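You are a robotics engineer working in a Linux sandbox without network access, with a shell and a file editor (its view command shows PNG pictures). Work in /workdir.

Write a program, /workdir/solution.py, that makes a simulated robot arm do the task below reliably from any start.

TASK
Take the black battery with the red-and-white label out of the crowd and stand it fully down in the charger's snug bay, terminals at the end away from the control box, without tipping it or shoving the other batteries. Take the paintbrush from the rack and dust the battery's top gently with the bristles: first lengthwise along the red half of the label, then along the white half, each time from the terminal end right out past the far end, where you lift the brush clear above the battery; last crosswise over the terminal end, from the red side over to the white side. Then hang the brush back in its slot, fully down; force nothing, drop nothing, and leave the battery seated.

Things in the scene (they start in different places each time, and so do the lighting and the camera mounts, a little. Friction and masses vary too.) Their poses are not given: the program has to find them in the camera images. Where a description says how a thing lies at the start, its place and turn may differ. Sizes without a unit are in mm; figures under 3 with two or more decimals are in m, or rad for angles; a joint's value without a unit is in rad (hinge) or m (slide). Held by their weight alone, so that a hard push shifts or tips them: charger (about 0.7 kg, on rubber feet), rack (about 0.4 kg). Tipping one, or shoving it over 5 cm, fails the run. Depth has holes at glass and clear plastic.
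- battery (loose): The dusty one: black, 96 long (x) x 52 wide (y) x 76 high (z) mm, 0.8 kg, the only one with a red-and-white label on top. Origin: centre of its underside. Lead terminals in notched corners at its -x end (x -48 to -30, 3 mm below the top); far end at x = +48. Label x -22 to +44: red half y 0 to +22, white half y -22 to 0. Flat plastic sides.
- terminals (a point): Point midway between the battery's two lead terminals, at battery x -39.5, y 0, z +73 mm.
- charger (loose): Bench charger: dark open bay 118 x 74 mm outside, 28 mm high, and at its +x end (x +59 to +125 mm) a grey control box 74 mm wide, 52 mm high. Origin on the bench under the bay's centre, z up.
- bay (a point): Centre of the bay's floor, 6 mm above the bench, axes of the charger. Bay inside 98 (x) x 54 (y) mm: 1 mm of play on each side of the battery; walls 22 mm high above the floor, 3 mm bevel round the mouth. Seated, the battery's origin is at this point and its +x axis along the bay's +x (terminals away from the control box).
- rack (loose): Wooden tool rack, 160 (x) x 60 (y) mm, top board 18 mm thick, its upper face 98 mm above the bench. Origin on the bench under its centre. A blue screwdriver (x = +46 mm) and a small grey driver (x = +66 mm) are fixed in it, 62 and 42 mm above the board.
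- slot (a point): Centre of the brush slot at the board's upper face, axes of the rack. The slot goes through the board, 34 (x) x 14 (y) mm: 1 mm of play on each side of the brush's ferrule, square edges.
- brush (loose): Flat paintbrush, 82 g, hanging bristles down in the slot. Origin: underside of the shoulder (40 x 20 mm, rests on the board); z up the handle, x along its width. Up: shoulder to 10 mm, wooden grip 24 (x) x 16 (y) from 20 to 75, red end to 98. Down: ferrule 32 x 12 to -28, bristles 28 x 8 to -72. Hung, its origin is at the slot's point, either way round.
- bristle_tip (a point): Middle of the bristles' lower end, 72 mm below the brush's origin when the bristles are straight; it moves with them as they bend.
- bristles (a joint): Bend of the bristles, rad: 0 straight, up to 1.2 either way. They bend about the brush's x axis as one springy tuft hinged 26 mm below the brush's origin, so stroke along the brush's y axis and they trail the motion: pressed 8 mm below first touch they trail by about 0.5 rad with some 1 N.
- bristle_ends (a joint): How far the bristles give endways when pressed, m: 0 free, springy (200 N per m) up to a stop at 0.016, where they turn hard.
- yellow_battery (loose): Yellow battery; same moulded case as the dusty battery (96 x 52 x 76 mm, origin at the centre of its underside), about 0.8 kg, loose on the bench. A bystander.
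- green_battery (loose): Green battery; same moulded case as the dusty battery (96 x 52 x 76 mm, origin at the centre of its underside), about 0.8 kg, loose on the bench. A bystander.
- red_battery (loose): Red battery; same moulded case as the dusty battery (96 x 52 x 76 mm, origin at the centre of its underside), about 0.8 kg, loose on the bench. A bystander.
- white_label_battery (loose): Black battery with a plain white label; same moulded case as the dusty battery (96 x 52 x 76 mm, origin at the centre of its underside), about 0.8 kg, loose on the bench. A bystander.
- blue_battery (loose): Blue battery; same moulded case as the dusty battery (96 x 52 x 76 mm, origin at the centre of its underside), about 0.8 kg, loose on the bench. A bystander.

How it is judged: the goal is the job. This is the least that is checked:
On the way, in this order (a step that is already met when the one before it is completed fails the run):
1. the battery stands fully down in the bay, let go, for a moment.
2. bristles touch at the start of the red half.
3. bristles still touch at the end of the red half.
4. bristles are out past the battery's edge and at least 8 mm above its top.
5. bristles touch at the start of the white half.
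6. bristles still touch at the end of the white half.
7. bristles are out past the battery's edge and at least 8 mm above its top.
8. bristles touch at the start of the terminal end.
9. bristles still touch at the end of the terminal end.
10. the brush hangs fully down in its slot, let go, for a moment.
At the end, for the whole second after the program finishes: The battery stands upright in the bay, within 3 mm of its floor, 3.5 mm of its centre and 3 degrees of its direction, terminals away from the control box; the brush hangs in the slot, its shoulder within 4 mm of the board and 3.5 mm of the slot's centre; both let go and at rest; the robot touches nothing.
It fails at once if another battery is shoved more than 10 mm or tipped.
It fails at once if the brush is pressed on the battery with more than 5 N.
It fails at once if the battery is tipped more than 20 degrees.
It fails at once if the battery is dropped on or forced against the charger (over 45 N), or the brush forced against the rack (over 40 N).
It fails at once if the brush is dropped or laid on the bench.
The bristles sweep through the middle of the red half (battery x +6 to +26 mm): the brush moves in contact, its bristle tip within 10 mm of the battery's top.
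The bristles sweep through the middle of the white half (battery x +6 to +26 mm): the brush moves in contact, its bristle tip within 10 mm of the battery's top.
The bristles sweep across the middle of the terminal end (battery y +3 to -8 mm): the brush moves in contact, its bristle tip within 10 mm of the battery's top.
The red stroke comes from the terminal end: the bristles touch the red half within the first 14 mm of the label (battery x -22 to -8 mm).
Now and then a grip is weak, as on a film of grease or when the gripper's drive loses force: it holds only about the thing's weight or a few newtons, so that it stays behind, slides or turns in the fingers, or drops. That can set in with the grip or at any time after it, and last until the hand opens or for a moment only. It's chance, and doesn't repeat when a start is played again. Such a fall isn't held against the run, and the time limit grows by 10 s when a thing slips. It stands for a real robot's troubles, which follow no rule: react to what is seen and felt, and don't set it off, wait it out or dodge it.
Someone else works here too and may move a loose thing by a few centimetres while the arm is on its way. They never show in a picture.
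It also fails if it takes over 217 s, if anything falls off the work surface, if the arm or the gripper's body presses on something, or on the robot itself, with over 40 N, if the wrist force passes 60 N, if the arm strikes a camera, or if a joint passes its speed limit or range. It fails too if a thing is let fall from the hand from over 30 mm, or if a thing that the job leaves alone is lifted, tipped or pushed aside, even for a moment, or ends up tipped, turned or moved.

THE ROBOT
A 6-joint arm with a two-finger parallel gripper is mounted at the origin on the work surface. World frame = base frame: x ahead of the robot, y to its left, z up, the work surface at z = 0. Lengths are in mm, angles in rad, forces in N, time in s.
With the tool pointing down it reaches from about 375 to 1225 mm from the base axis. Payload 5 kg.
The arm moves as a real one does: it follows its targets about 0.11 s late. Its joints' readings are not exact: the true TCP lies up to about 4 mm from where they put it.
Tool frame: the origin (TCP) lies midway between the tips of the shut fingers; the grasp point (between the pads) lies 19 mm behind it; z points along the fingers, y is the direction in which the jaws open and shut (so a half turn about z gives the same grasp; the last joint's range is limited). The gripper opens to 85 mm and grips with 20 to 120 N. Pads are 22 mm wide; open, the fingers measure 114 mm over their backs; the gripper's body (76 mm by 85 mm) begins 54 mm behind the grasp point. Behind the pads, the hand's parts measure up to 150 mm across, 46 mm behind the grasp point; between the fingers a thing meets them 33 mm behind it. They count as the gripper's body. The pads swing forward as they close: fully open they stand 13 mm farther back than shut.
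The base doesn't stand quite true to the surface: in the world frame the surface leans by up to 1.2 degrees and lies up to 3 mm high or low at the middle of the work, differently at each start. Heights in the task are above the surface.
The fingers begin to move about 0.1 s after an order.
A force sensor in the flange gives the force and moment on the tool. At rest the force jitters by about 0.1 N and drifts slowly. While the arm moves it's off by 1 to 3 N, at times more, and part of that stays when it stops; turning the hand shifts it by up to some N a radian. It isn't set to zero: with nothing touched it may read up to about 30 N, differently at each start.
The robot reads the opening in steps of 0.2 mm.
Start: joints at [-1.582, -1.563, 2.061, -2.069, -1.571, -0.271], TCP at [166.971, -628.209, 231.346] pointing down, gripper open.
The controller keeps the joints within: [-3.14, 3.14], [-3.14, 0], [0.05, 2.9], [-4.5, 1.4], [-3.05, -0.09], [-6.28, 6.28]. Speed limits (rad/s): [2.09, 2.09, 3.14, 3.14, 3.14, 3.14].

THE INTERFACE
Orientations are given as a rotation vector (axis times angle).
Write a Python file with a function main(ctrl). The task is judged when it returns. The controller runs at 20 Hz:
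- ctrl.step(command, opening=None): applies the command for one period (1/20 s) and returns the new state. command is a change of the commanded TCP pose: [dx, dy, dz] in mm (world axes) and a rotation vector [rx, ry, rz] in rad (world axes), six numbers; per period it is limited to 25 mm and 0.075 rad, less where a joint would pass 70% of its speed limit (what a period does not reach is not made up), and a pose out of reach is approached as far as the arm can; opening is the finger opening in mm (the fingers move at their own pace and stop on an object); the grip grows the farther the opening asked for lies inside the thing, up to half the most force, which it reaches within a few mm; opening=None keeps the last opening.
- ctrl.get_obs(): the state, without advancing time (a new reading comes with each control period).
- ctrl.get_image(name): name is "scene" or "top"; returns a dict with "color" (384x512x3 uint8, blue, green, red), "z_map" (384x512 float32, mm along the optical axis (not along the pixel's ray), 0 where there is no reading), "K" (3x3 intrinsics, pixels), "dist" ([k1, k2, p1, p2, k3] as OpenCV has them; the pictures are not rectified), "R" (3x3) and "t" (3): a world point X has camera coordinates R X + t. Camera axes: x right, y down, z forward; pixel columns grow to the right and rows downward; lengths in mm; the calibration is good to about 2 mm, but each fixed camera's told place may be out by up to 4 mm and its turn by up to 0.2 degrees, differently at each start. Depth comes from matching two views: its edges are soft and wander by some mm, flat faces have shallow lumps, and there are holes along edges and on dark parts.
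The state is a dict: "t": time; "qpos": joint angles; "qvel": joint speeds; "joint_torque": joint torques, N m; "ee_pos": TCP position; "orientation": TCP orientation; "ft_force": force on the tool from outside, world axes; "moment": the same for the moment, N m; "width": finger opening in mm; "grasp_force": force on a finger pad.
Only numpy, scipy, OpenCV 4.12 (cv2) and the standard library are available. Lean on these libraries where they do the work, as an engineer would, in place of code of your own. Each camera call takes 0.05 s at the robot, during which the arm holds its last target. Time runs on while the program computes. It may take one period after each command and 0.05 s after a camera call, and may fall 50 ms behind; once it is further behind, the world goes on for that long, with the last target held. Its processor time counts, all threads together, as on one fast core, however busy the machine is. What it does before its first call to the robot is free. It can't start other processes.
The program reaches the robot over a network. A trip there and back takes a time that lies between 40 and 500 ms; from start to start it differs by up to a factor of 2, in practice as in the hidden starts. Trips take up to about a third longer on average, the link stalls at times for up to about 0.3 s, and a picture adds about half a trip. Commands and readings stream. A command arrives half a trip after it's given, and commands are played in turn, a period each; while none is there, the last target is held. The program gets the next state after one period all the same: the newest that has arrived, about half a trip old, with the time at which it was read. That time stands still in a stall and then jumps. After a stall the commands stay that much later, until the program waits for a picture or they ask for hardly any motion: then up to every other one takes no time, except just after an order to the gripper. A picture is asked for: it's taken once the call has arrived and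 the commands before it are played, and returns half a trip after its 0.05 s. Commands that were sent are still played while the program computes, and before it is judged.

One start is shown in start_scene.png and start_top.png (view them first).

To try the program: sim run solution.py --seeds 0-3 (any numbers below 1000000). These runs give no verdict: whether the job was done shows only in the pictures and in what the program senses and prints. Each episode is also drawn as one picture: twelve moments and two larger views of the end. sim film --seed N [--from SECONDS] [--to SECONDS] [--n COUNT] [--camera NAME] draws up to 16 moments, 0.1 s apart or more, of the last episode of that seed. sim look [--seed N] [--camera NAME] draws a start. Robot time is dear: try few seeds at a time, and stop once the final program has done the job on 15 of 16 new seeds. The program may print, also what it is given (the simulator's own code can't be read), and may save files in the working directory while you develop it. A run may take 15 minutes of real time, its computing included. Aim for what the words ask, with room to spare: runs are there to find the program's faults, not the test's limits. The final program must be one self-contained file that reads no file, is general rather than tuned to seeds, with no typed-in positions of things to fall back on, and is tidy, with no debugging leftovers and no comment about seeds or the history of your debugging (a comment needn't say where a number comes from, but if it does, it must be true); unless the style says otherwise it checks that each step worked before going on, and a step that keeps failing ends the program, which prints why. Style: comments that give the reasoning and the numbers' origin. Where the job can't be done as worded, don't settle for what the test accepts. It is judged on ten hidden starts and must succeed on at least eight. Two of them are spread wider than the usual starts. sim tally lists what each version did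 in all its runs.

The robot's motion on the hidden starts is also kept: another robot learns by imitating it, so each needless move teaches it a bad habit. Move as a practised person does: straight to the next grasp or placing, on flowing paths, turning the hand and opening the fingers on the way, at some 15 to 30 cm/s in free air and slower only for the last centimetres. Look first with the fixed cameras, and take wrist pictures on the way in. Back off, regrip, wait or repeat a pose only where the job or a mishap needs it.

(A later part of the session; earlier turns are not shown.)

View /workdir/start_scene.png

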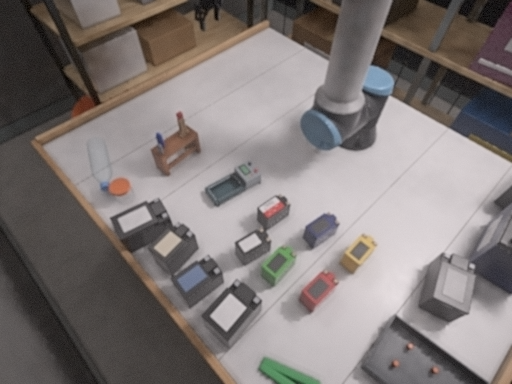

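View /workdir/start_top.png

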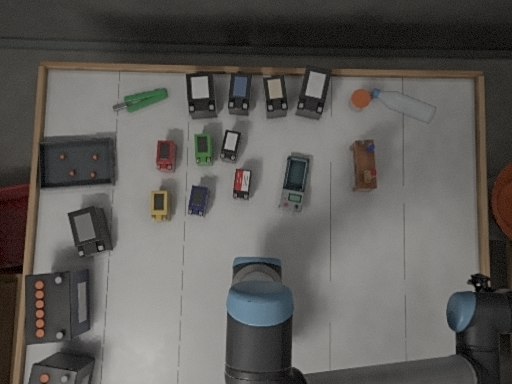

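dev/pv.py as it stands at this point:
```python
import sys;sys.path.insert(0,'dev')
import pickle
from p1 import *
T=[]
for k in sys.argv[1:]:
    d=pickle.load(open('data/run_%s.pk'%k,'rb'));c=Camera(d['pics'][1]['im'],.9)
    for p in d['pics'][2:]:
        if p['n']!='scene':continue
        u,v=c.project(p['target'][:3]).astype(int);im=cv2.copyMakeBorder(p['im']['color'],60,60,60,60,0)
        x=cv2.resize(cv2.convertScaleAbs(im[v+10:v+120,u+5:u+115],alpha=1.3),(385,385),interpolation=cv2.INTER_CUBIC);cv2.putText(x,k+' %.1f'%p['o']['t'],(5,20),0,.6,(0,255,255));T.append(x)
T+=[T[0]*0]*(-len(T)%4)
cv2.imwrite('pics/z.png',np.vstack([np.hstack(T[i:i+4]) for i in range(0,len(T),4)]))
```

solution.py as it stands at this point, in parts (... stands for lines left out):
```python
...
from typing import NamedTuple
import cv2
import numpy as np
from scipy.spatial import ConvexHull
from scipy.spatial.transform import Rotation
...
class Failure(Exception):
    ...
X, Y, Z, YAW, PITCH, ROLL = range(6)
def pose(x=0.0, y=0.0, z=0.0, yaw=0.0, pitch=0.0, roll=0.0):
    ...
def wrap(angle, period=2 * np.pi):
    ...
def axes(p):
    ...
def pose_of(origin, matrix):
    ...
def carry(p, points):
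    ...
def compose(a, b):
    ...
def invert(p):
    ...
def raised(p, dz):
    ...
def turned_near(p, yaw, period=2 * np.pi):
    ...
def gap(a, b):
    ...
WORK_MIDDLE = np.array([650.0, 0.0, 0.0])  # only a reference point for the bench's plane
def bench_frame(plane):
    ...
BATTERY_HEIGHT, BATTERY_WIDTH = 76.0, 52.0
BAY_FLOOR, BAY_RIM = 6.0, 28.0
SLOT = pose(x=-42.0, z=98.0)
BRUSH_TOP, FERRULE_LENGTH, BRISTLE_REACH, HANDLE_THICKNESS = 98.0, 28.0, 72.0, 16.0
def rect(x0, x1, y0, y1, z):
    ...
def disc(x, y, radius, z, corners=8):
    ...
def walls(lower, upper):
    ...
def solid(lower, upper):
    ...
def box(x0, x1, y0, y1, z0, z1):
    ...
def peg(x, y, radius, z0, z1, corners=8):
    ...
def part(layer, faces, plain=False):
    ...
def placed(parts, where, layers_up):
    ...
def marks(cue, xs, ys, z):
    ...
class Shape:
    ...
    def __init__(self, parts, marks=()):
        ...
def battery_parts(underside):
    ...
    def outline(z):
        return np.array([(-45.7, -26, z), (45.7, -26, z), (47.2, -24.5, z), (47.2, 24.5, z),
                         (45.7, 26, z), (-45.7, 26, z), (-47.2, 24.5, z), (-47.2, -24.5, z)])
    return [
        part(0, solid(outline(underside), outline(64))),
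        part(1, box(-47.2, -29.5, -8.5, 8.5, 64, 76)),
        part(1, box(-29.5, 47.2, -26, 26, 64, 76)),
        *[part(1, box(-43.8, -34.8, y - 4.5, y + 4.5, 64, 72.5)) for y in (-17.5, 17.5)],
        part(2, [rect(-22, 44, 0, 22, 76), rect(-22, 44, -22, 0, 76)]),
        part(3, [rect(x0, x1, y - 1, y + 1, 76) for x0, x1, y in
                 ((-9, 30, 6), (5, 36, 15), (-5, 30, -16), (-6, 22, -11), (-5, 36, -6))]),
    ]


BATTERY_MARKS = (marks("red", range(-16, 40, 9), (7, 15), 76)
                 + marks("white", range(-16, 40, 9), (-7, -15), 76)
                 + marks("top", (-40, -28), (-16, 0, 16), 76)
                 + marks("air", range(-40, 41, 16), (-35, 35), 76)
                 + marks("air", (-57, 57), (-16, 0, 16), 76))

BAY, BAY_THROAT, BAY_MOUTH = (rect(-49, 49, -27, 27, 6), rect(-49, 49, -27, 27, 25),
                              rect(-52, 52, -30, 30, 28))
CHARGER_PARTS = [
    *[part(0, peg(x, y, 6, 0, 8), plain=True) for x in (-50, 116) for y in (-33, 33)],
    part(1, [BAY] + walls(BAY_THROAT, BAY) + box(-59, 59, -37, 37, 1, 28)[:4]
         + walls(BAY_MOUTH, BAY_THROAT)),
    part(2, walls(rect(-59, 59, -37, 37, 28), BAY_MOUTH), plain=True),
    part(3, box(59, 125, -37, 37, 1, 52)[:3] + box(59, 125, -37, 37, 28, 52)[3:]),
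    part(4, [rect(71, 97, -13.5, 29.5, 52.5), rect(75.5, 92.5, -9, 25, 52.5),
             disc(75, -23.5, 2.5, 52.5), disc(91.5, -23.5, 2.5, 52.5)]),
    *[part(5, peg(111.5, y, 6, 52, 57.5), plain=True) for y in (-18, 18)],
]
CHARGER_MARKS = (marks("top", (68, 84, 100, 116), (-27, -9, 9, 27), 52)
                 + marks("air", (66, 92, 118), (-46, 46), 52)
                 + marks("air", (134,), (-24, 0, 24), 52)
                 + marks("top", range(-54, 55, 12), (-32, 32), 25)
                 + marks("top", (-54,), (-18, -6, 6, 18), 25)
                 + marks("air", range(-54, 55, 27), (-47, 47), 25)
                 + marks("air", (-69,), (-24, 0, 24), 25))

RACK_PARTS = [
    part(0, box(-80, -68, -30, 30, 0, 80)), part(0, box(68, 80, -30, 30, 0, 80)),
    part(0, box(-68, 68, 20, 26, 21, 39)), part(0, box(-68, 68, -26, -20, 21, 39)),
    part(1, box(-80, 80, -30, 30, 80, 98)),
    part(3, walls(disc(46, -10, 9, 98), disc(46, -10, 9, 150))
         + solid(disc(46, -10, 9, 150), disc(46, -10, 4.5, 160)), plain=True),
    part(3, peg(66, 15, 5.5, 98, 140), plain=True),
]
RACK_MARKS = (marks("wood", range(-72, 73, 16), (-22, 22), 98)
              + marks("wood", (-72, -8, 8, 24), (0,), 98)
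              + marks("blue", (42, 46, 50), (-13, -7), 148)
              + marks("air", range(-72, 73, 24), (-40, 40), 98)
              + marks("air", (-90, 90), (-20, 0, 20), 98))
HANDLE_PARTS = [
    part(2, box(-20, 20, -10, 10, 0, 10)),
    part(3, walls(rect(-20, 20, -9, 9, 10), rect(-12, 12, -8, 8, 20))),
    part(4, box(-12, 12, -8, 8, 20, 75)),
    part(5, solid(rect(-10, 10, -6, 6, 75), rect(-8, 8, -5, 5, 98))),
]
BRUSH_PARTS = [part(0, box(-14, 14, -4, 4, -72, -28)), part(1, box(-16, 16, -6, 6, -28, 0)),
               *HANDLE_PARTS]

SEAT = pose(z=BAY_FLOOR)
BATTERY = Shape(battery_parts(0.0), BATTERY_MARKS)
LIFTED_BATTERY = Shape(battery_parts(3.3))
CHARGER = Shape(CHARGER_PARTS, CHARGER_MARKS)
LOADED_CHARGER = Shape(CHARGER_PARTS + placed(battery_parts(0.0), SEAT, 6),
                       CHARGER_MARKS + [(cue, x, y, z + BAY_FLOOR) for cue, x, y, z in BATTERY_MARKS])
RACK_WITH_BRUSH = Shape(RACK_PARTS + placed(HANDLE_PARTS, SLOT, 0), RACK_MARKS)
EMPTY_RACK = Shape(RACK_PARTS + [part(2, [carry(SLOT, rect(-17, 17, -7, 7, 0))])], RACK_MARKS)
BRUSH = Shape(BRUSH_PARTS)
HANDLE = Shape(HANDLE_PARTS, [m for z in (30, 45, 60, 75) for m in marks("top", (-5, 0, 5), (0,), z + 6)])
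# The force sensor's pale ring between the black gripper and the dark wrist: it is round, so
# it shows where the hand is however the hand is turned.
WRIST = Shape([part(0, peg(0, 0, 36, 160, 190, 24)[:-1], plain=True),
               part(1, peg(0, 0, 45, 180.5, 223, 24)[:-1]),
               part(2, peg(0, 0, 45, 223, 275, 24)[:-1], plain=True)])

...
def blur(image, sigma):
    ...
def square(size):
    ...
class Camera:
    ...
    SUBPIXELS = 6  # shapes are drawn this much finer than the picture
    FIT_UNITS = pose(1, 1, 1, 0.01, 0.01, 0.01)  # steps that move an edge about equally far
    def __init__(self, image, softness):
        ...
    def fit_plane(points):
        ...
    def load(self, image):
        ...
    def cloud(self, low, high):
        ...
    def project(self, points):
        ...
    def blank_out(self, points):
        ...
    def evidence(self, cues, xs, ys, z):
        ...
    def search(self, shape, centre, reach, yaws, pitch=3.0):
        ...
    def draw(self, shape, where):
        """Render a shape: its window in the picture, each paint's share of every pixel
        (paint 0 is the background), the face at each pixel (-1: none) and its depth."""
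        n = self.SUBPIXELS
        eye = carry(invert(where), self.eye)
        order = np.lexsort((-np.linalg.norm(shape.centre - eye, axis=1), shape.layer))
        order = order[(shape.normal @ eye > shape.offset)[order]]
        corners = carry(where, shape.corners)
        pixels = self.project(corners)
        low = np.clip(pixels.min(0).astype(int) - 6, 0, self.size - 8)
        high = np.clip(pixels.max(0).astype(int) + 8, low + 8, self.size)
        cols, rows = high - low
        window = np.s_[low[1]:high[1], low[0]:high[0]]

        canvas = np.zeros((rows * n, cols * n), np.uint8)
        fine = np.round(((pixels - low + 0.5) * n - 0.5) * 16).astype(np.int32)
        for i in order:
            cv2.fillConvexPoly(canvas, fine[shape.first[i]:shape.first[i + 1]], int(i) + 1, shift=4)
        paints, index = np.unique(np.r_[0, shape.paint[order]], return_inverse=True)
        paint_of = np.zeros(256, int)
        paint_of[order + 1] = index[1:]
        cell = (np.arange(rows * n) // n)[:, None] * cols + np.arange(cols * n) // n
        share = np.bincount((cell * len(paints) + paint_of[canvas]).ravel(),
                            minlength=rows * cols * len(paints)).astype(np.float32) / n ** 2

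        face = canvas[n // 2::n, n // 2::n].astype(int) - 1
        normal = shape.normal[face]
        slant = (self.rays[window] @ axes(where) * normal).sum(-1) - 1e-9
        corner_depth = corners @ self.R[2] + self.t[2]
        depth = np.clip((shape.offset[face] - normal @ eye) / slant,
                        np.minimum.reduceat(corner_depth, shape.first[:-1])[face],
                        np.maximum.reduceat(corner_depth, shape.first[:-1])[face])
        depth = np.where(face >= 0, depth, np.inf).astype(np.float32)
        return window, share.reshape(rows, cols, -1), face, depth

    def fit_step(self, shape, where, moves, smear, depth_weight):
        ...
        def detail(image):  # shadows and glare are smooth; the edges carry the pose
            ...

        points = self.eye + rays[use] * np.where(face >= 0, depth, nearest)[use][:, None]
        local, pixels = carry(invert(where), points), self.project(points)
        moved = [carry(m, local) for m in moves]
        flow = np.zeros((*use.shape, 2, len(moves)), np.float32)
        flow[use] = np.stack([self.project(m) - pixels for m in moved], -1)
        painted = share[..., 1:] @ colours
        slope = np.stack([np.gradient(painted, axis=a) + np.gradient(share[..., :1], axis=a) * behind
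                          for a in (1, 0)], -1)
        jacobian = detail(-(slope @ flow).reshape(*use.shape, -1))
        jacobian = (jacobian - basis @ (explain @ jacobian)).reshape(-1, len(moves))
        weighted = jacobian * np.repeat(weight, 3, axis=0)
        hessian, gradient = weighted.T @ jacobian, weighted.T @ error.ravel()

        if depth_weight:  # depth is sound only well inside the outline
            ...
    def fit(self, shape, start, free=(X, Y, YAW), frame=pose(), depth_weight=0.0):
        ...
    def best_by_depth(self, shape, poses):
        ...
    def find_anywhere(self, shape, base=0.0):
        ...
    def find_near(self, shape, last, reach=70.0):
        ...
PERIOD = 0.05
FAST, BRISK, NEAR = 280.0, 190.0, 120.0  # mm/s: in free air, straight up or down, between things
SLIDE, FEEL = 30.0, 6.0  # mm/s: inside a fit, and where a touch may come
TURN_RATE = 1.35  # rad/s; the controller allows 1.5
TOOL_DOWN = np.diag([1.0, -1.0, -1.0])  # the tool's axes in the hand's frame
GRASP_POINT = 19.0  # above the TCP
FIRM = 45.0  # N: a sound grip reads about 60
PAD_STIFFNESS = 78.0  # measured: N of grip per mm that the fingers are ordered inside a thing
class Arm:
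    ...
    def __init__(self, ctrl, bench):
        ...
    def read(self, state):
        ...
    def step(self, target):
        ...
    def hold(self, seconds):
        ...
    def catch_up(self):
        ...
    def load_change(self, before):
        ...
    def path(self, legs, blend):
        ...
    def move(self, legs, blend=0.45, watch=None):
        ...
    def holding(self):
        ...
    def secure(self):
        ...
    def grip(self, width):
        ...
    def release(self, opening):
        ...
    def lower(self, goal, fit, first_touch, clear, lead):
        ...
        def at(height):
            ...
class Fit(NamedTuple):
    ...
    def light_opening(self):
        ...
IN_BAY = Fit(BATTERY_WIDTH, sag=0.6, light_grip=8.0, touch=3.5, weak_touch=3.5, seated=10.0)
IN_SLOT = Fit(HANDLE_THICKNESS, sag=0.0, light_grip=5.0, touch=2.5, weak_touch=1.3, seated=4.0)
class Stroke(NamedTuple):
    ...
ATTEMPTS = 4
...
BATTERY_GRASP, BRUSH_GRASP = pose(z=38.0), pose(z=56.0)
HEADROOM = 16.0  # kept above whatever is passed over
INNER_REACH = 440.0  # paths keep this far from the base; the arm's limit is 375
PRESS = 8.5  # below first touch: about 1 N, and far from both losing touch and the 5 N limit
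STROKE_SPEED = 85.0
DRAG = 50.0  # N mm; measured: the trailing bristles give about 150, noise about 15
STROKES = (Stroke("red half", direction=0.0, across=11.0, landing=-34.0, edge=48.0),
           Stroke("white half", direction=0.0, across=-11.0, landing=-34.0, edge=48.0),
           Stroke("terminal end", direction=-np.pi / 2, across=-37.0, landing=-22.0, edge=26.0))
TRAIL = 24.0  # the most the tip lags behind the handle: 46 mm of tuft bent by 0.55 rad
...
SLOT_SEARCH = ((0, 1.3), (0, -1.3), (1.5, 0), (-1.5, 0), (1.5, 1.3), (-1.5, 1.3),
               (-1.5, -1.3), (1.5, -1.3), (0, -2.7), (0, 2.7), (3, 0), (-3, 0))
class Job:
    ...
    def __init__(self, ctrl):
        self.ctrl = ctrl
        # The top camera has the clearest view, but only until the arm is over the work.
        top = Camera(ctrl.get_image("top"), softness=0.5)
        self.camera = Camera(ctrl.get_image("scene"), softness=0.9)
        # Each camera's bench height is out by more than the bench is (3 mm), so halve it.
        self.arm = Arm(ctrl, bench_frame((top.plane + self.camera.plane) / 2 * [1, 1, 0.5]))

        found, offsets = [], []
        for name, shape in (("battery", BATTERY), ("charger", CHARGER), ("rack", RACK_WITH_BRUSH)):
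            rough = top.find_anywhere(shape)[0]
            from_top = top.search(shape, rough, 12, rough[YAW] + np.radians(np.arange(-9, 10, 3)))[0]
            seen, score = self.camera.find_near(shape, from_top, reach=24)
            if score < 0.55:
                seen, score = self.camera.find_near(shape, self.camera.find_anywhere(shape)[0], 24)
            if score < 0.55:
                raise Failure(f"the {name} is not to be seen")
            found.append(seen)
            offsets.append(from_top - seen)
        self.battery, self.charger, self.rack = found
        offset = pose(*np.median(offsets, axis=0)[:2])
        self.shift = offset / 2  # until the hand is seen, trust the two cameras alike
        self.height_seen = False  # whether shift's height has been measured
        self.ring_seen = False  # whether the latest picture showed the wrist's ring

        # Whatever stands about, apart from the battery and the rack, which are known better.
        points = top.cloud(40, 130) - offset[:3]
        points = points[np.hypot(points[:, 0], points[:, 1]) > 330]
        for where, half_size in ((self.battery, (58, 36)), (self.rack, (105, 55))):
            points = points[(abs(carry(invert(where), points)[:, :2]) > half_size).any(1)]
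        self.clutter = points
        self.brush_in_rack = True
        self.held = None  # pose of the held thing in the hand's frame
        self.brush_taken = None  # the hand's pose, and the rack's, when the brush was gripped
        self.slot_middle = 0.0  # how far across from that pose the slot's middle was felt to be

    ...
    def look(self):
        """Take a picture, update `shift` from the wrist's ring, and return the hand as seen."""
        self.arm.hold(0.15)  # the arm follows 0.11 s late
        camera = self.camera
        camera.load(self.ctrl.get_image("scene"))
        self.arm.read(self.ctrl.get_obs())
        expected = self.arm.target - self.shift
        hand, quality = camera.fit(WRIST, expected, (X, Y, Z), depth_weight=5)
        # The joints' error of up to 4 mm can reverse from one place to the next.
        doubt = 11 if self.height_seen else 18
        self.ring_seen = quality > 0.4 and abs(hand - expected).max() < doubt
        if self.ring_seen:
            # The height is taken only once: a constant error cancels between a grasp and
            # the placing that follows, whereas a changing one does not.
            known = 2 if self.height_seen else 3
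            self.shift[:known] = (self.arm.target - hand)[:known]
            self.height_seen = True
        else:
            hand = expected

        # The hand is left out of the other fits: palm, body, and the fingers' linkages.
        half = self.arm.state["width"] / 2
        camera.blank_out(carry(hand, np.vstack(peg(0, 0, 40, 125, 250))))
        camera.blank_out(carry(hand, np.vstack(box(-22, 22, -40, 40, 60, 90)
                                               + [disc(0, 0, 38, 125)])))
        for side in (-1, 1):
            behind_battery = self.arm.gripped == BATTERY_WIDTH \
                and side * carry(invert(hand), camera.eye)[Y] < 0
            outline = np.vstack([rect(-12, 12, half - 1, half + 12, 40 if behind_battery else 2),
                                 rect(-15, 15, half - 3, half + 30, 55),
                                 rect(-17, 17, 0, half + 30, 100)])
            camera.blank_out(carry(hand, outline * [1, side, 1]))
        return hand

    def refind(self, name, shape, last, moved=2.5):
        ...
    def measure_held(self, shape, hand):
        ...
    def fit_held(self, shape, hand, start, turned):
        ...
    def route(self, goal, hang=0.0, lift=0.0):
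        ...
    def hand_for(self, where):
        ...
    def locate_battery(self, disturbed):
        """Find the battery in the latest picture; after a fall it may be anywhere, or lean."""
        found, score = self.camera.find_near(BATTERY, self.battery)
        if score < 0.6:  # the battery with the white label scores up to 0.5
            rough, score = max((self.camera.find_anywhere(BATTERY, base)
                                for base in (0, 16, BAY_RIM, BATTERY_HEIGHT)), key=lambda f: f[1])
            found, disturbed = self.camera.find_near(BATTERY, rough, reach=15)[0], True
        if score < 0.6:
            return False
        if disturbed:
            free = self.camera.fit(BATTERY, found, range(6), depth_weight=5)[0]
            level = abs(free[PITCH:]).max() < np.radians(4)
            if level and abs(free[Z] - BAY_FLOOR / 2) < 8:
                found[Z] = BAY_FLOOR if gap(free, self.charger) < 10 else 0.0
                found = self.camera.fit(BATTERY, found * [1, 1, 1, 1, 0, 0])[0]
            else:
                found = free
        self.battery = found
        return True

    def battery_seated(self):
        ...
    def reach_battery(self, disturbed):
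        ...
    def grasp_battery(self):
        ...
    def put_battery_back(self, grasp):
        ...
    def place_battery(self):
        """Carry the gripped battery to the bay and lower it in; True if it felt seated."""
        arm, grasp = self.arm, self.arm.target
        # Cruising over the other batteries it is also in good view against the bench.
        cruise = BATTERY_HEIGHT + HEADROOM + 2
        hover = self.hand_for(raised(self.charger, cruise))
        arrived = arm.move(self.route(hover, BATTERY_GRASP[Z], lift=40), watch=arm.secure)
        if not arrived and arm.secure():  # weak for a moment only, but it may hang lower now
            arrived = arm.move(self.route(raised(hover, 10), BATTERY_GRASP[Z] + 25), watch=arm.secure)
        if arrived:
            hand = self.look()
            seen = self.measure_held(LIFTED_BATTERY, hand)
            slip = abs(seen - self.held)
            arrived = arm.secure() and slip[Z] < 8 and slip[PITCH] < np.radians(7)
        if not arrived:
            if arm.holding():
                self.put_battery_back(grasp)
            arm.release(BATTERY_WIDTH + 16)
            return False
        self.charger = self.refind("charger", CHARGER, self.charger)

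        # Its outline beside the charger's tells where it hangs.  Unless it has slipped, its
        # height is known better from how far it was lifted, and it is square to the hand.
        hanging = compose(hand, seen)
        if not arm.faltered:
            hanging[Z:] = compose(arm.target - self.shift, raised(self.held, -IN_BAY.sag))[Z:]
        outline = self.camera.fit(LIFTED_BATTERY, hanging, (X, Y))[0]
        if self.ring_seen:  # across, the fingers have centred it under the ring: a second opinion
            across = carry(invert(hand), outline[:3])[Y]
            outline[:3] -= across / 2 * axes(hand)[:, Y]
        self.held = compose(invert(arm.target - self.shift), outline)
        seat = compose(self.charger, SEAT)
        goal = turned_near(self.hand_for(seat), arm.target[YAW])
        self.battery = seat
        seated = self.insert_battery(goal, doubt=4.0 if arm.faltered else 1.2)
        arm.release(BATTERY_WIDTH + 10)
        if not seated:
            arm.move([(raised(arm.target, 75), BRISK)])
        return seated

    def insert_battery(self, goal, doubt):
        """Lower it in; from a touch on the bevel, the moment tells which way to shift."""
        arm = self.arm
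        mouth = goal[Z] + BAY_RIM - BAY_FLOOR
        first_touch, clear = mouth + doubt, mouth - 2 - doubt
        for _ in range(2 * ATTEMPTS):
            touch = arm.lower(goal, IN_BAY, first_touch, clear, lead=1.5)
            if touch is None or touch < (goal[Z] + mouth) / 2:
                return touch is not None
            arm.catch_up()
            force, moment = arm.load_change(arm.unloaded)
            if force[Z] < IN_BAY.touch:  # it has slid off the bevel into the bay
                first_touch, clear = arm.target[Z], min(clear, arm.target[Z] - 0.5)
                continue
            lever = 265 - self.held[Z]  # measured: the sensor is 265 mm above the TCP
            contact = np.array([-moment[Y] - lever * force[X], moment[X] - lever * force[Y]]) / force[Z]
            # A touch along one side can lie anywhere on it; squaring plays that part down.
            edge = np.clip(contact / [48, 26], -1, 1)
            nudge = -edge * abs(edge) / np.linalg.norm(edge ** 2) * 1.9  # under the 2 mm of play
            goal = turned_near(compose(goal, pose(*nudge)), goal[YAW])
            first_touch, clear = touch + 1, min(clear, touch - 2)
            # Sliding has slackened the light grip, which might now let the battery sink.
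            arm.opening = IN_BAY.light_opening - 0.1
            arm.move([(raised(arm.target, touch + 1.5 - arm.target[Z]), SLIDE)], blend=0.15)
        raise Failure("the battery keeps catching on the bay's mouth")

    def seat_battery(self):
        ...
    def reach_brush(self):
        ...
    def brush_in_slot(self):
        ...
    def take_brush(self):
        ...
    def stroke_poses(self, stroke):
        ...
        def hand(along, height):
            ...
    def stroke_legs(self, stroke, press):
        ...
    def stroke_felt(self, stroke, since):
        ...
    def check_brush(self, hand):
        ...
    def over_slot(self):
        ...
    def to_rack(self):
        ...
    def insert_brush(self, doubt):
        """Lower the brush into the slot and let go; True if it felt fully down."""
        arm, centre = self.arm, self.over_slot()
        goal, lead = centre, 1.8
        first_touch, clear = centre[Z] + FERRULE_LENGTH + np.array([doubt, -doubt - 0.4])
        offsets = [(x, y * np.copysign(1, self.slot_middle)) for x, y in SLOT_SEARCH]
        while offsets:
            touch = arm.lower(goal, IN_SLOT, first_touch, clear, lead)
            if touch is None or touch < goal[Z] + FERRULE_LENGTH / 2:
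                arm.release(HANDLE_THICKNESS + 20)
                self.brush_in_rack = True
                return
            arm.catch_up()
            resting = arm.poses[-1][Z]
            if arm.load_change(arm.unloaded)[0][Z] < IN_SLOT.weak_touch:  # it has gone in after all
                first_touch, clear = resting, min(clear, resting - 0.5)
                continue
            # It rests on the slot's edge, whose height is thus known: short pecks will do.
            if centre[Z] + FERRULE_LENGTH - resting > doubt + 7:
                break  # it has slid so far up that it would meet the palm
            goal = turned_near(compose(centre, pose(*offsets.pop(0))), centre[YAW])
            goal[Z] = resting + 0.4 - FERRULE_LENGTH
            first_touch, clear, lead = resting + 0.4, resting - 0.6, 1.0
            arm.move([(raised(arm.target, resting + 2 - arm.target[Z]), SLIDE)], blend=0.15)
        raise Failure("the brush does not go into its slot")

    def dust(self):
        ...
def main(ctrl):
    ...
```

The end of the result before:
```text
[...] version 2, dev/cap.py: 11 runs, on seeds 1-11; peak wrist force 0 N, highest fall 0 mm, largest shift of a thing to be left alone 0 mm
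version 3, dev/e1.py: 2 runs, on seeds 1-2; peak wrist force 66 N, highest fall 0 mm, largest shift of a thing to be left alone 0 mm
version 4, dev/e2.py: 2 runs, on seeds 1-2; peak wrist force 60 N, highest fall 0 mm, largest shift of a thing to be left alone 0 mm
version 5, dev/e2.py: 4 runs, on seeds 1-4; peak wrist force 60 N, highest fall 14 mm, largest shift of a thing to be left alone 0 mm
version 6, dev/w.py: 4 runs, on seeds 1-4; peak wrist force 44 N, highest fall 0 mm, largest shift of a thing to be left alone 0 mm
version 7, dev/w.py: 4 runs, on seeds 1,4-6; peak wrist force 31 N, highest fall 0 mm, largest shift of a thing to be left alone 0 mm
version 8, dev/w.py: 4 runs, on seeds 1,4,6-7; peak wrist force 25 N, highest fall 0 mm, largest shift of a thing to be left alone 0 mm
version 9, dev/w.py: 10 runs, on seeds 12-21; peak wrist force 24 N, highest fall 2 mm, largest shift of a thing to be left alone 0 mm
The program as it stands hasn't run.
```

```bash
cd /workdir; cat > dev/inj.py <<'E'

_step=Rec.step
def _inj(s,cmd,opening=None):
    j=s.job
    if j and j.arm.gripped==WIDTH and s.tag in TAGS:
        s.n=getattr(s,'n',0)+1
        if AT<=s.n<AT+LEN:opening=WIDTH+DELTA;print('inject',j.arm.target[:3]) if s.n==AT else 0
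    return _step(s,cmd,opening)
Rec.step=_inj
E
cat > dev/goi.sh <<'E'
cd /workdir; cat dev/p1.py dev/p2.py > solution.py; (cat solution.py dev/rec.py dev/wrap.py; echo "WIDTH,TAGS,AT,LEN,DELTA=$2"; cat dev/inj.py) > dev/wi.py; sim run dev/wi.py --seeds $1 | grep -v drawn
E
sh dev/goi.sh 12 "16,('stroke_legs',),25,1,0.1"; sh dev/goi.sh 13 "52,('place_battery',),25,10,1.0"
```

```text
seed 12: ran (50.22 s, 1.35 s of it while the program computed)
  peaks (forces smoothed over 0.04 s; joint_speed as a share of its limit): {'wrist_N': 13.23, 'joint_speed': 0.6}
  printed:
    0.0-0.6 __init__ [617.2 348.7  -7.6] [ 419.5 -114.   170.7] [ 605.2 -356.4  -11. ]
    4.9-5.3 look [-0.2  1.5  0. ] NO RING
    5.3-5.3 locate_battery True [-121.  -488.5    0.  -178.4    0.     0. ]
    10.0-10.5 look [ 1.4 -2.9  3.7] 
    10.5-10.6 measure_held [ 1.4  2.5 -1. ] faltered False
    10.7-13.3 lower touch 16.4 grip 8.0
    14.3-16.9 lower touch 1.2 grip 8.7
    18.9-19.3 look [ 0.3 -2.6  2.3] 
    19.3-19.4 refind charger [ 4.2 -1.4 -0.5]
    19.4-19.5 locate_battery True [-0.3  0.2  6.   0.7  0.   0. ]
    inject [ 517.1 -249.6  244.5]
    21.0-22.7 move INTERRUPTED at [ 481.9 -174.   237.5] w 14.7 f 61.1
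    24.1-24.5 look [ 0.1 -2.5  2.7] 
    24.6-24.6 stroke_felt red half NOT FELT
    24.6-24.7 measure_held [ 0.  -2.2  0. ] faltered True
    24.7-29.4 lower touch -0.2 grip 4.1
    30.3-30.7 look [ 0.2 -3.3  1.8] 
    34.3-34.7 look [ 1.6 -1.3  3.4] 
    34.7-34.8 refind battery [-0.1 -0.2 -0.2]
    34.8-34.9 measure_held [0.  0.2 0. ] faltered False
    43.5-43.9 look [ 0.4 -3.3  2.5] 
    44.0-44.1 measure_held [ 0.  -4.9  0. ] faltered False
    44.1-47.4 lower touch -0.1 grip 2.2
    48.3-48.7 look [ 0.4 -3.   2.4] 
    Done: the battery is seated and dusted, and the brush is back in its slot.
    saved 30890_22087
1 run
seed 13: ran (48.81 s, 2.92 s of it while the program computed)
  peaks (forces smoothed over 0.04 s; joint_speed as a share of its limit): {'wrist_N': 16.83, 'joint_speed': 0.54}; upsets: ['battery was moved 32 mm at 4.3 s']
  printed:
    0.0-0.6 __init__ [611.7 378.1  -0.3] [523.3 -74.4 173. ] [ 489.4 -327.2  -14.3]
    5.1-5.5 look [ 4.9 -1.2 -1.8] 
    5.5-5.5 locate_battery True [ -19.1 -431.1    0.  -173.     0.     0. ]
    inject [574.4 199.7 132.4]
    7.2-9.0 move INTERRUPTED at [558.5 104.5 135. ] w 53.1 f 1.3
    9.0-9.6 move INTERRUPTED at [563.3 133.4 158.9] w 46.0 f 0.0
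    9.7-10.3 look [ 3.9 -2.4 -1.7] 
    10.3-10.7 locate_battery True [ 124.6 -406.7    0.     8.5    0.     0. ]
    12.0-12.4 look [ 4.3 -0.9 -0.3] 
    12.4-12.7 locate_battery True [ 124.7 -406.7    0.     8.5    0.     0. ]
    16.7-17.1 look [ 3.2 -4.4 -1.8] 
    17.1-17.2 measure_held [ 1.2  0.2 -2.2] faltered False
    17.3-19.9 lower touch 19.2 grip 8.8
    20.4-22.5 lower touch 0.3 grip 6.1
    24.4-24.9 look [ 2.5 -4.5 -1.3] 
    24.9-25.3 locate_battery True [ -0.1   0.3   6.  179.7   0.    0. ]
    25.3-25.7 look [ 3.1 -3.8 -1.2] 
    25.7-25.9 locate_battery True [  1.   -5.6   6.4 179.3   1.4   5.2]
    27.3-27.7 look [ 3.2 -3.7 -3.1] 
    27.7-27.9 locate_battery False [  1.   -5.6   6.4 179.3   1.4   5.2]
    28.5-28.9 look [ 3.6 -3.8 -2.1] 
    28.9-29.2 locate_battery True [ -0.8   0.1   6.  179.5   0.    0. ]
    34.2-34.6 look [ 3.9 -4.2 -2.3] 
    34.6-34.8 measure_held [ 4.7 -2.7  1.3] faltered False
    34.8-37.0 lower touch 18.8 grip 10.8
    37.8-40.8 lower touch 0.1 grip 8.1
    42.7-43.1 look [ 3.5 -3.7 -0.9] 
    43.2-43.4 locate_battery False
    47.0-47.4 look [ 3.6 -4.  -2.4] 
    Stopped: the battery is no longer to be seen.
    saved 14254_22160
1 run
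```

```bash
cd /workdir; python3 dev/pv.py 14254_22160; ls -t pics | head -3
```

View /workdir/pics/z.png

```text
z.png
film_44_13.png
film_43_12.png
```

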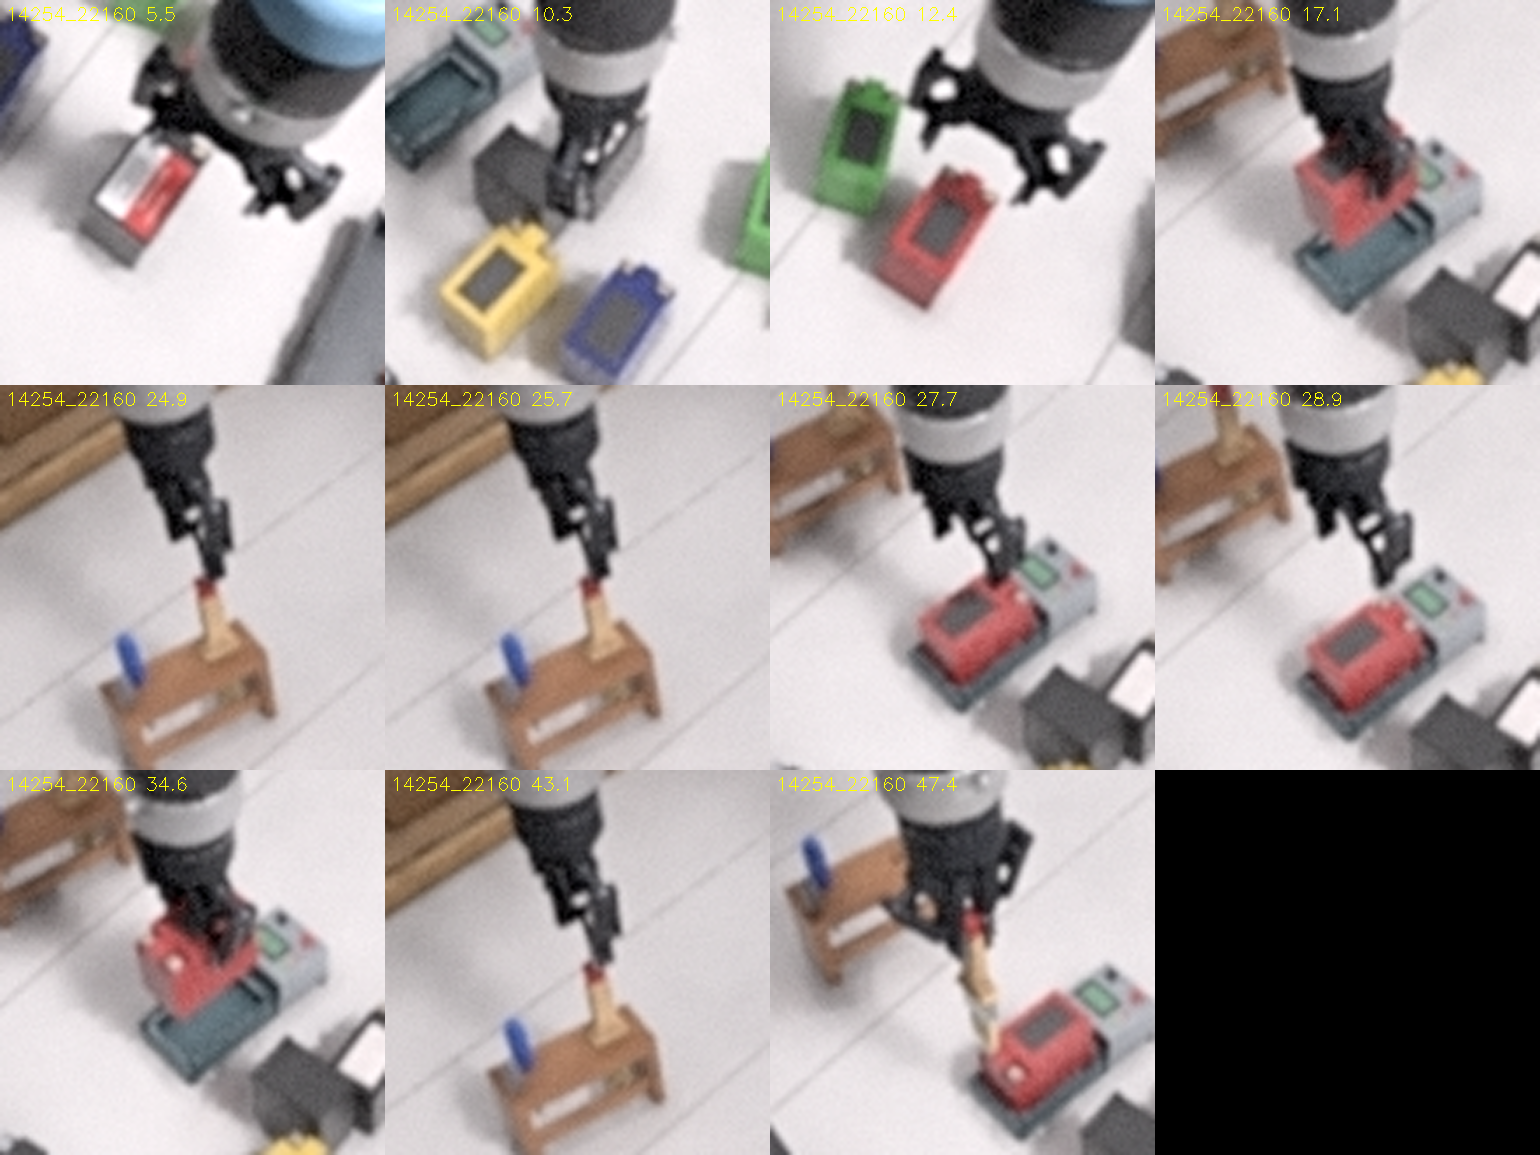

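```bash
cd /workdir; cat > dev/tl.py <<'E'
import sys,glob,pickle,os;sys.path.insert(0,'.')
from solution import *
np.set_printoptions(precision=1,suppress=True,linewidth=200)
LABEL=Shape(battery_parts(0),[m for m in BATTERY_MARKS if m[0] in('red','white')])
for f in sorted(glob.glob('data/run_*.pk'),key=os.path.getmtime)[-16:]:
    d=pickle.load(open(f,'rb'));cam=Camera(d['pics'][1]['im'],.9);out=[]
    for p in d['pics'][2:]:
        cam.load(p['im'])
        if p['tag']=='reach_battery' or (p['tag'] in('reach_brush','stroke_legs')):
            r,s=cam.find_near(BATTERY,p['battery']);out.append('%.2f/%.2f'%(s,cam.search(LABEL,r,0,[r[YAW]])[1]))
    p=d['pics'][2];cam.load(p['im']);e=p['target']-p['shift'];h,q=cam.fit(WRIST,e,(X,Y,Z),depth_weight=5)
    Q=[]
    for p in d['pics'][3:]:
        cam.load(p['im']);Q.append(round(float(cam.fit(WRIST,p['target']-p['shift'],(X,Y,Z),depth_weight=5)[1]),2))
    print(f[9:-3],out,(h-e)[:3],round(q,2),Q)
E
python3 dev/tl.py;python3 dev/pv.py 30890_22087 30890_21773
```

View /workdir/pics/z.png

```text
6566_21606 ['0.96/1.00', '1.00/1.00', '1.00/1.00'] [-3.4  4.6  0.2] 0.63 [0.74, 0.69, 0.68, 0.61, 0.69]
18581_21607 ['1.00/1.00', '1.00/1.00', '1.00/1.00'] [-6.   0.6  0.2] 0.68 [0.43, 0.52, 0.72, 0.53, 0.5]
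39939_21608 ['1.00/1.00', '1.00/1.00', '1.00/1.00'] [-1.8 -2.  -1.7] 0.72 [0.66, 0.63, 0.69, 0.54, 0.63]
20881_21617 ['1.00/1.00', '0.87/1.00', '1.00/1.00', '1.00/1.00'] [-3.8 -1.  -2.6] 0.69 [0.66, 0.68, 0.64, 0.66, 0.66, 0.64]
39292_21772 ['1.00/1.00', '1.00/1.00', '0.88/0.82', '1.00/1.00'] [-6.   2.7  1.3] 0.68 [0.72, 0.68, 0.72, 0.62, 0.67]
30890_21773 ['0.94/1.00', '1.00/1.00', '0.96/1.00', '1.00/1.00'] [-1.9  2.7 -1.7] 0.41 [0.74, 0.57, 0.68, 0.54, 0.55]
12634_21774 ['1.00/1.00', '1.00/1.00', '0.98/1.00', '1.00/1.00'] [-4.   2.1  0.7] 0.6 [0.65, 0.55, 0.64, 0.56, 0.56]
14254_21776 ['0.92/0.93', '1.00/1.00', '0.96/1.00', '1.00/1.00'] [-3.4  1.2  1.3] 0.66 [0.69, 0.61, 0.68, 0.59, 0.62]
18963_21834 ['0.94/1.00', '1.00/1.00', '0.98/1.00', '1.00/1.00'] [-2.7  3.6 -1.4] 0.5 [0.69, 0.59, 0.72, 0.6, 0.6]
10067_21835 ['0.94/1.00', '1.00/1.00', '0.96/1.00', '1.00/1.00'] [-3.4  4.3 -1.9] 0.72 [0.69, 0.61, 0.71, 0.58, 0.61]
1603_21841 ['1.00/1.00', '1.00/1.00', '0.98/1.00', '1.00/1.00'] [-3.4 -2.  -1.8] 0.64 [0.7, 0.5, 0.68, 0.51, 0.5]
31500_21842 ['1.00/1.00', '1.00/1.00', '0.98/1.00', '1.00/1.00'] [-2.5  2.3 -0.2] 0.6 [0.64, 0.53, 0.71, 0.49, 0.5]
25229_21888 ['1.00/1.00', '1.00/1.00', '0.96/1.00', '1.00/1.00'] [-1.   2.7  1.1] 0.73 [0.71, 0.72, 0.66, 0.66, 0.7]
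40896_21899 ['1.00/1.00', '1.00/1.00', '0.94/1.00', '1.00/1.00', '0.96/1.00', '1.00/1.00'] [-3.7 -1.7 -0.7] 0.59 [0.63, 0.63, 0.69, 0.55, 0.62, 0.68, 0.51, 0.63]
30890_22087 ['0.96/1.00', '1.00/1.00', '1.00/1.00', '0.96/1.00', '1.00/1.00'] [-1.2  3.  -0.2] 0.39 [0.74, 0.54, 0.54, 0.53, 0.7, 0.53, 0.51]
14254_22160 ['0.92/0.93', '-0.15/-1.00', '0.46/0.00', '0.38/-0.21', '0.46/0.00', '0.58/0.36', '0.60/0.00', '0.35/-0.07', '0.29/0.00'] [-3.1  1.2  1.8] 0.67 [0.7, 0.73, 0.71, 0.6, 0.61, 0.71, 0.73, 0.7, 0.62, 0.68]
```

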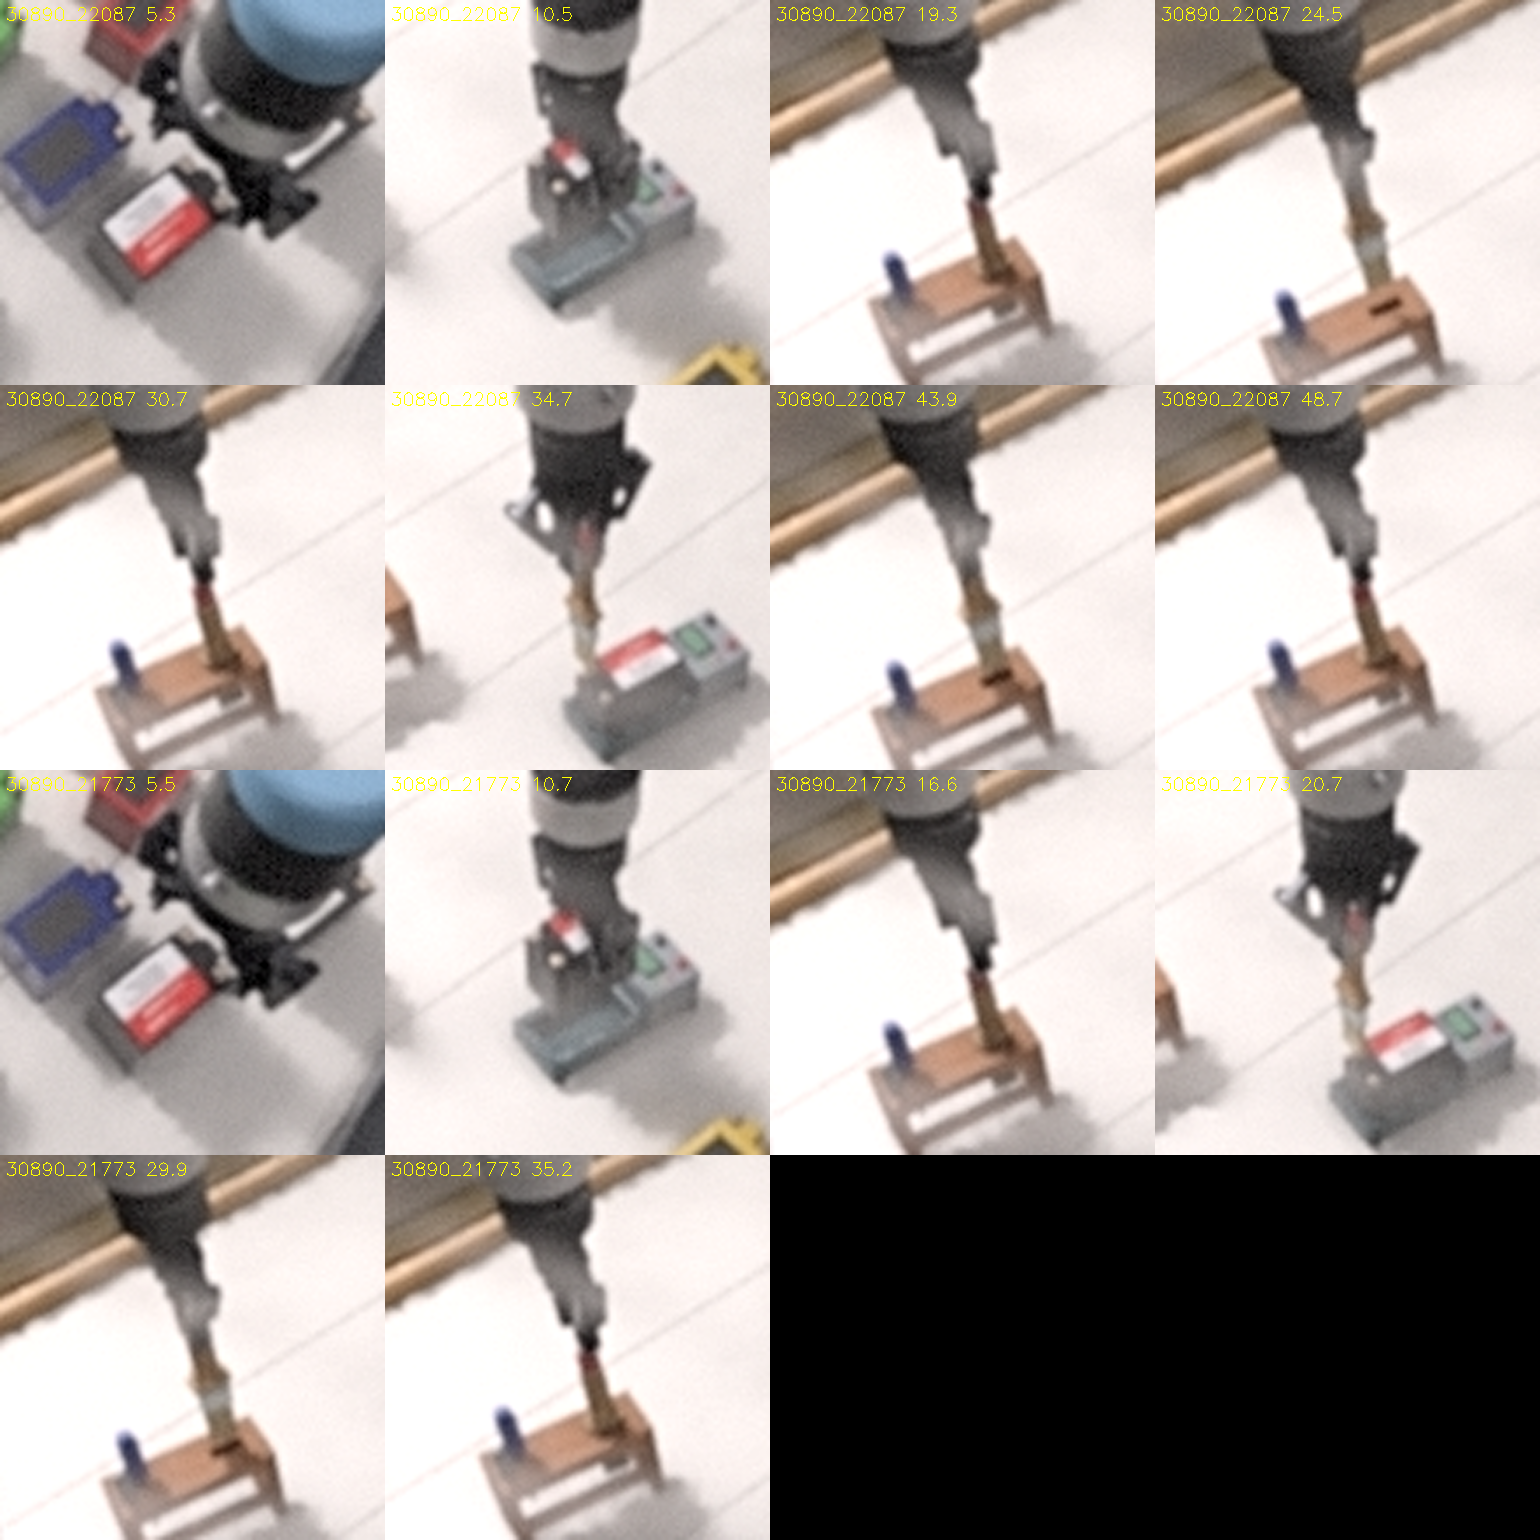

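```bash
cd /workdir; python3 - <<'E'
def edit(f):
    global s,F
    F=f;s=open(f).read()
def rep(a,b,n=1):
    global s
    assert s.count(a)==n,(a,s.count(a))
    s=s.replace(a,b);open(F,'w').write(s)
edit('dev/p1.py')
rep('''BATTERY_MARKS = (marks("red", range(-16, 40, 9), (7, 15), 76)
                 + marks("white", range(-16, 40, 9), (-7, -15), 76)
                 + marks("top", (-40, -28), (-16, 0, 16), 76)
''','''LABEL_MARKS = (marks("red", range(-16, 40, 9), (7, 15), 76)
               + marks("white", range(-16, 40, 9), (-7, -15), 76))
BATTERY_MARKS = (LABEL_MARKS + marks("top", (-40, -28), (-16, 0, 16), 76)
''')
rep('''LIFTED_BATTERY = Shape''','''LABEL = Shape([part(0, [rect(-22, 44, -22, 22, 76)])], LABEL_MARKS)
LIFTED_BATTERY = Shape''')
rep('''                       CHARGER_MARKS + [(cue, x, y, z + BAY_FLOOR) for cue, x, y, z in BATTERY_MARKS])''',
'''                       CHARGER_MARKS + [(*m[:3], m[3] + BAY_FLOOR) for m in BATTERY_MARKS])''')
rep('''HANDLE = Shape(HANDLE_PARTS, [m for z in (30, 45, 60, 75) for m in marks("top", (-5, 0, 5), (0,), z + 6)])''',
'''HANDLE = Shape(HANDLE_PARTS, [("top", x, 0, z) for x in (-5, 0, 5) for z in (36, 51, 66, 81)])''')
rep('''            cv2.fillConvexPoly(canvas, fine[shape.first[i]:shape.first[i + 1]], int(i) + 1, shift=4)''',
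'''            outline = fine[shape.first[i]:shape.first[i + 1]]
            cv2.fillConvexPoly(canvas, outline, int(i) + 1, shift=4)''')
rep('''        slope = np.stack([np.gradient(painted, axis=a) + np.gradient(share[..., :1], axis=a) * behind
                          for a in (1, 0)], -1)''','''        slope = np.stack([np.gradient(painted, axis=a)
                          + np.gradient(share[..., :1], axis=a) * behind for a in (1, 0)], -1)''')
edit('dev/p2.py')
rep('''        self.height_seen = False  # whether shift's height has been measured
''','')
a=s.index("        # The joints' error of up");b=s.index("        else:\n            hand = expected")
rep(s[a:b],'''        # The joints' error (4 mm) and the camera's (4 mm and 0.2 degrees) add up to about 12 mm.
        self.ring_seen = quality > 0.25 and abs(hand - expected).max() < 15
        if self.ring_seen:
            # The height is taken only before the first grasp: a constant error cancels
            # between a grasp and the placing that follows, whereas a changing one does not.
            known = 3 if self.held is None else 2
            self.shift[:known] = (self.arm.target - hand)[:known]
''')
a=s.index("        found, score = self.camera.find_near(BATTERY, self.battery)");b=s.index("        if disturbed:\n")
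rep(s[a:b],'''        def labelled(where):  # measured: the other batteries' labels score up to 0.4
            return self.camera.search(LABEL, where, 0, [where[YAW]])[1] > 0.55

        found = self.camera.find_near(BATTERY, self.battery)[0]
        if not labelled(found):
            rough = max((self.camera.find_anywhere(BATTERY, base)
                         for base in (0, 16, BAY_RIM, BATTERY_HEIGHT)), key=lambda f: f[1])[0]
            found, disturbed = self.camera.find_near(BATTERY, rough, reach=15)[0], True
            if not labelled(found):
                return False
''')
rep('''        if not arrived:
            if arm.holding():
''','''        if not arrived:
            print("The battery has slipped; taking it anew.")
            if arm.holding():
''')
rep('''            lever = 265''','''            print("The battery has touched the bay's mouth; shifting it.")
            lever = 265''')
rep('''            goal = turned_near(compose(centre, pose(*offsets.pop(0))), centre[YAW])
''','''            print("The ferrule has touched the slot's edge; shifting it.")
            goal = turned_near(compose(centre, pose(*offsets.pop(0))), centre[YAW])
''')
E
sed -n '/def dust/,$p' dev/p2.py; cat dev/p1.py dev/p2.py > solution.py; awk 'length>100{print NR": "$0}' solution.py
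```

```text
    def dust(self):
        """Take the brush, make the strokes and hang it up.  After a slip it is hung up and
        taken anew, and the strokes go on from the first one that was not felt."""
        arm, todo, press = self.arm, list(STROKES), PRESS
        for _ in range(ATTEMPTS):
            self.take_brush()
            since = len(arm.poses)
            hang = BRISTLE_REACH + BRUSH_GRASP[Z]
            start = self.stroke_legs(todo[0], press)[0][0]
            sound = arm.move(self.route(start, hang), watch=arm.secure)
            if sound:
                hand = self.look()
                self.battery = self.refind("battery", BATTERY, self.battery, moved=0.0)
                sound = self.check_brush(hand)
            if sound:
                legs = [leg for stroke in todo for leg in self.stroke_legs(stroke, press)]
                sound = arm.move(legs, blend=0.3, watch=arm.secure)
            if arm.holding():
                arm.move(self.to_rack(), watch=arm.holding)
            if arm.holding():
                hand = self.look()
                self.rack = self.refind("rack", EMPTY_RACK, self.rack)
                while todo and self.stroke_felt(todo[0], since):
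                    todo.pop(0)
                if sound and todo:
                    press += 3
                steady = self.check_brush(hand) and not arm.faltered
            if arm.holding():
                self.insert_brush(doubt=1.0 if steady else 6.0)
            else:
                arm.release(HANDLE_THICKNESS + 20)
                self.brush_in_rack = True
            self.reach_brush()
            if not todo:
                if self.brush_in_slot() is None:
                    raise Failure("the brush is not in the rack")
                return
        raise Failure(f"the bristles were not felt on the {todo[0].name}")


def main(ctrl):
    try:
        job = Job(ctrl)
        job.seat_battery()
        job.dust()
        print("Done: the battery is seated and dusted, and the brush is back in its slot.")
    except Failure as reason:
        print(f"Stopped: {reason}.")
629:             legs.insert(0, (at(self.target[Z]), NEAR if self.target[Z] > first_touch + 10 else FEEL))
730:             from_top = top.search(shape, rough, 12, rough[YAW] + np.radians(np.arange(-9, 10, 3)))[0]
803:         best = options[self.camera.best_by_depth(shape, np.array([compose(hand, p) for p in options]))]
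845:         things = [self.clutter, carry(self.rack, tops), carry(self.charger, rect(59, 125, -37, 37, 59))]
948:             arrived = arm.move(self.route(raised(hover, 10), BATTERY_GRASP[Z] + 25), watch=arm.secure)
997:             contact = np.array([-moment[Y] - lever * force[X], moment[X] - lever * force[Y]]) / force[Z]
```

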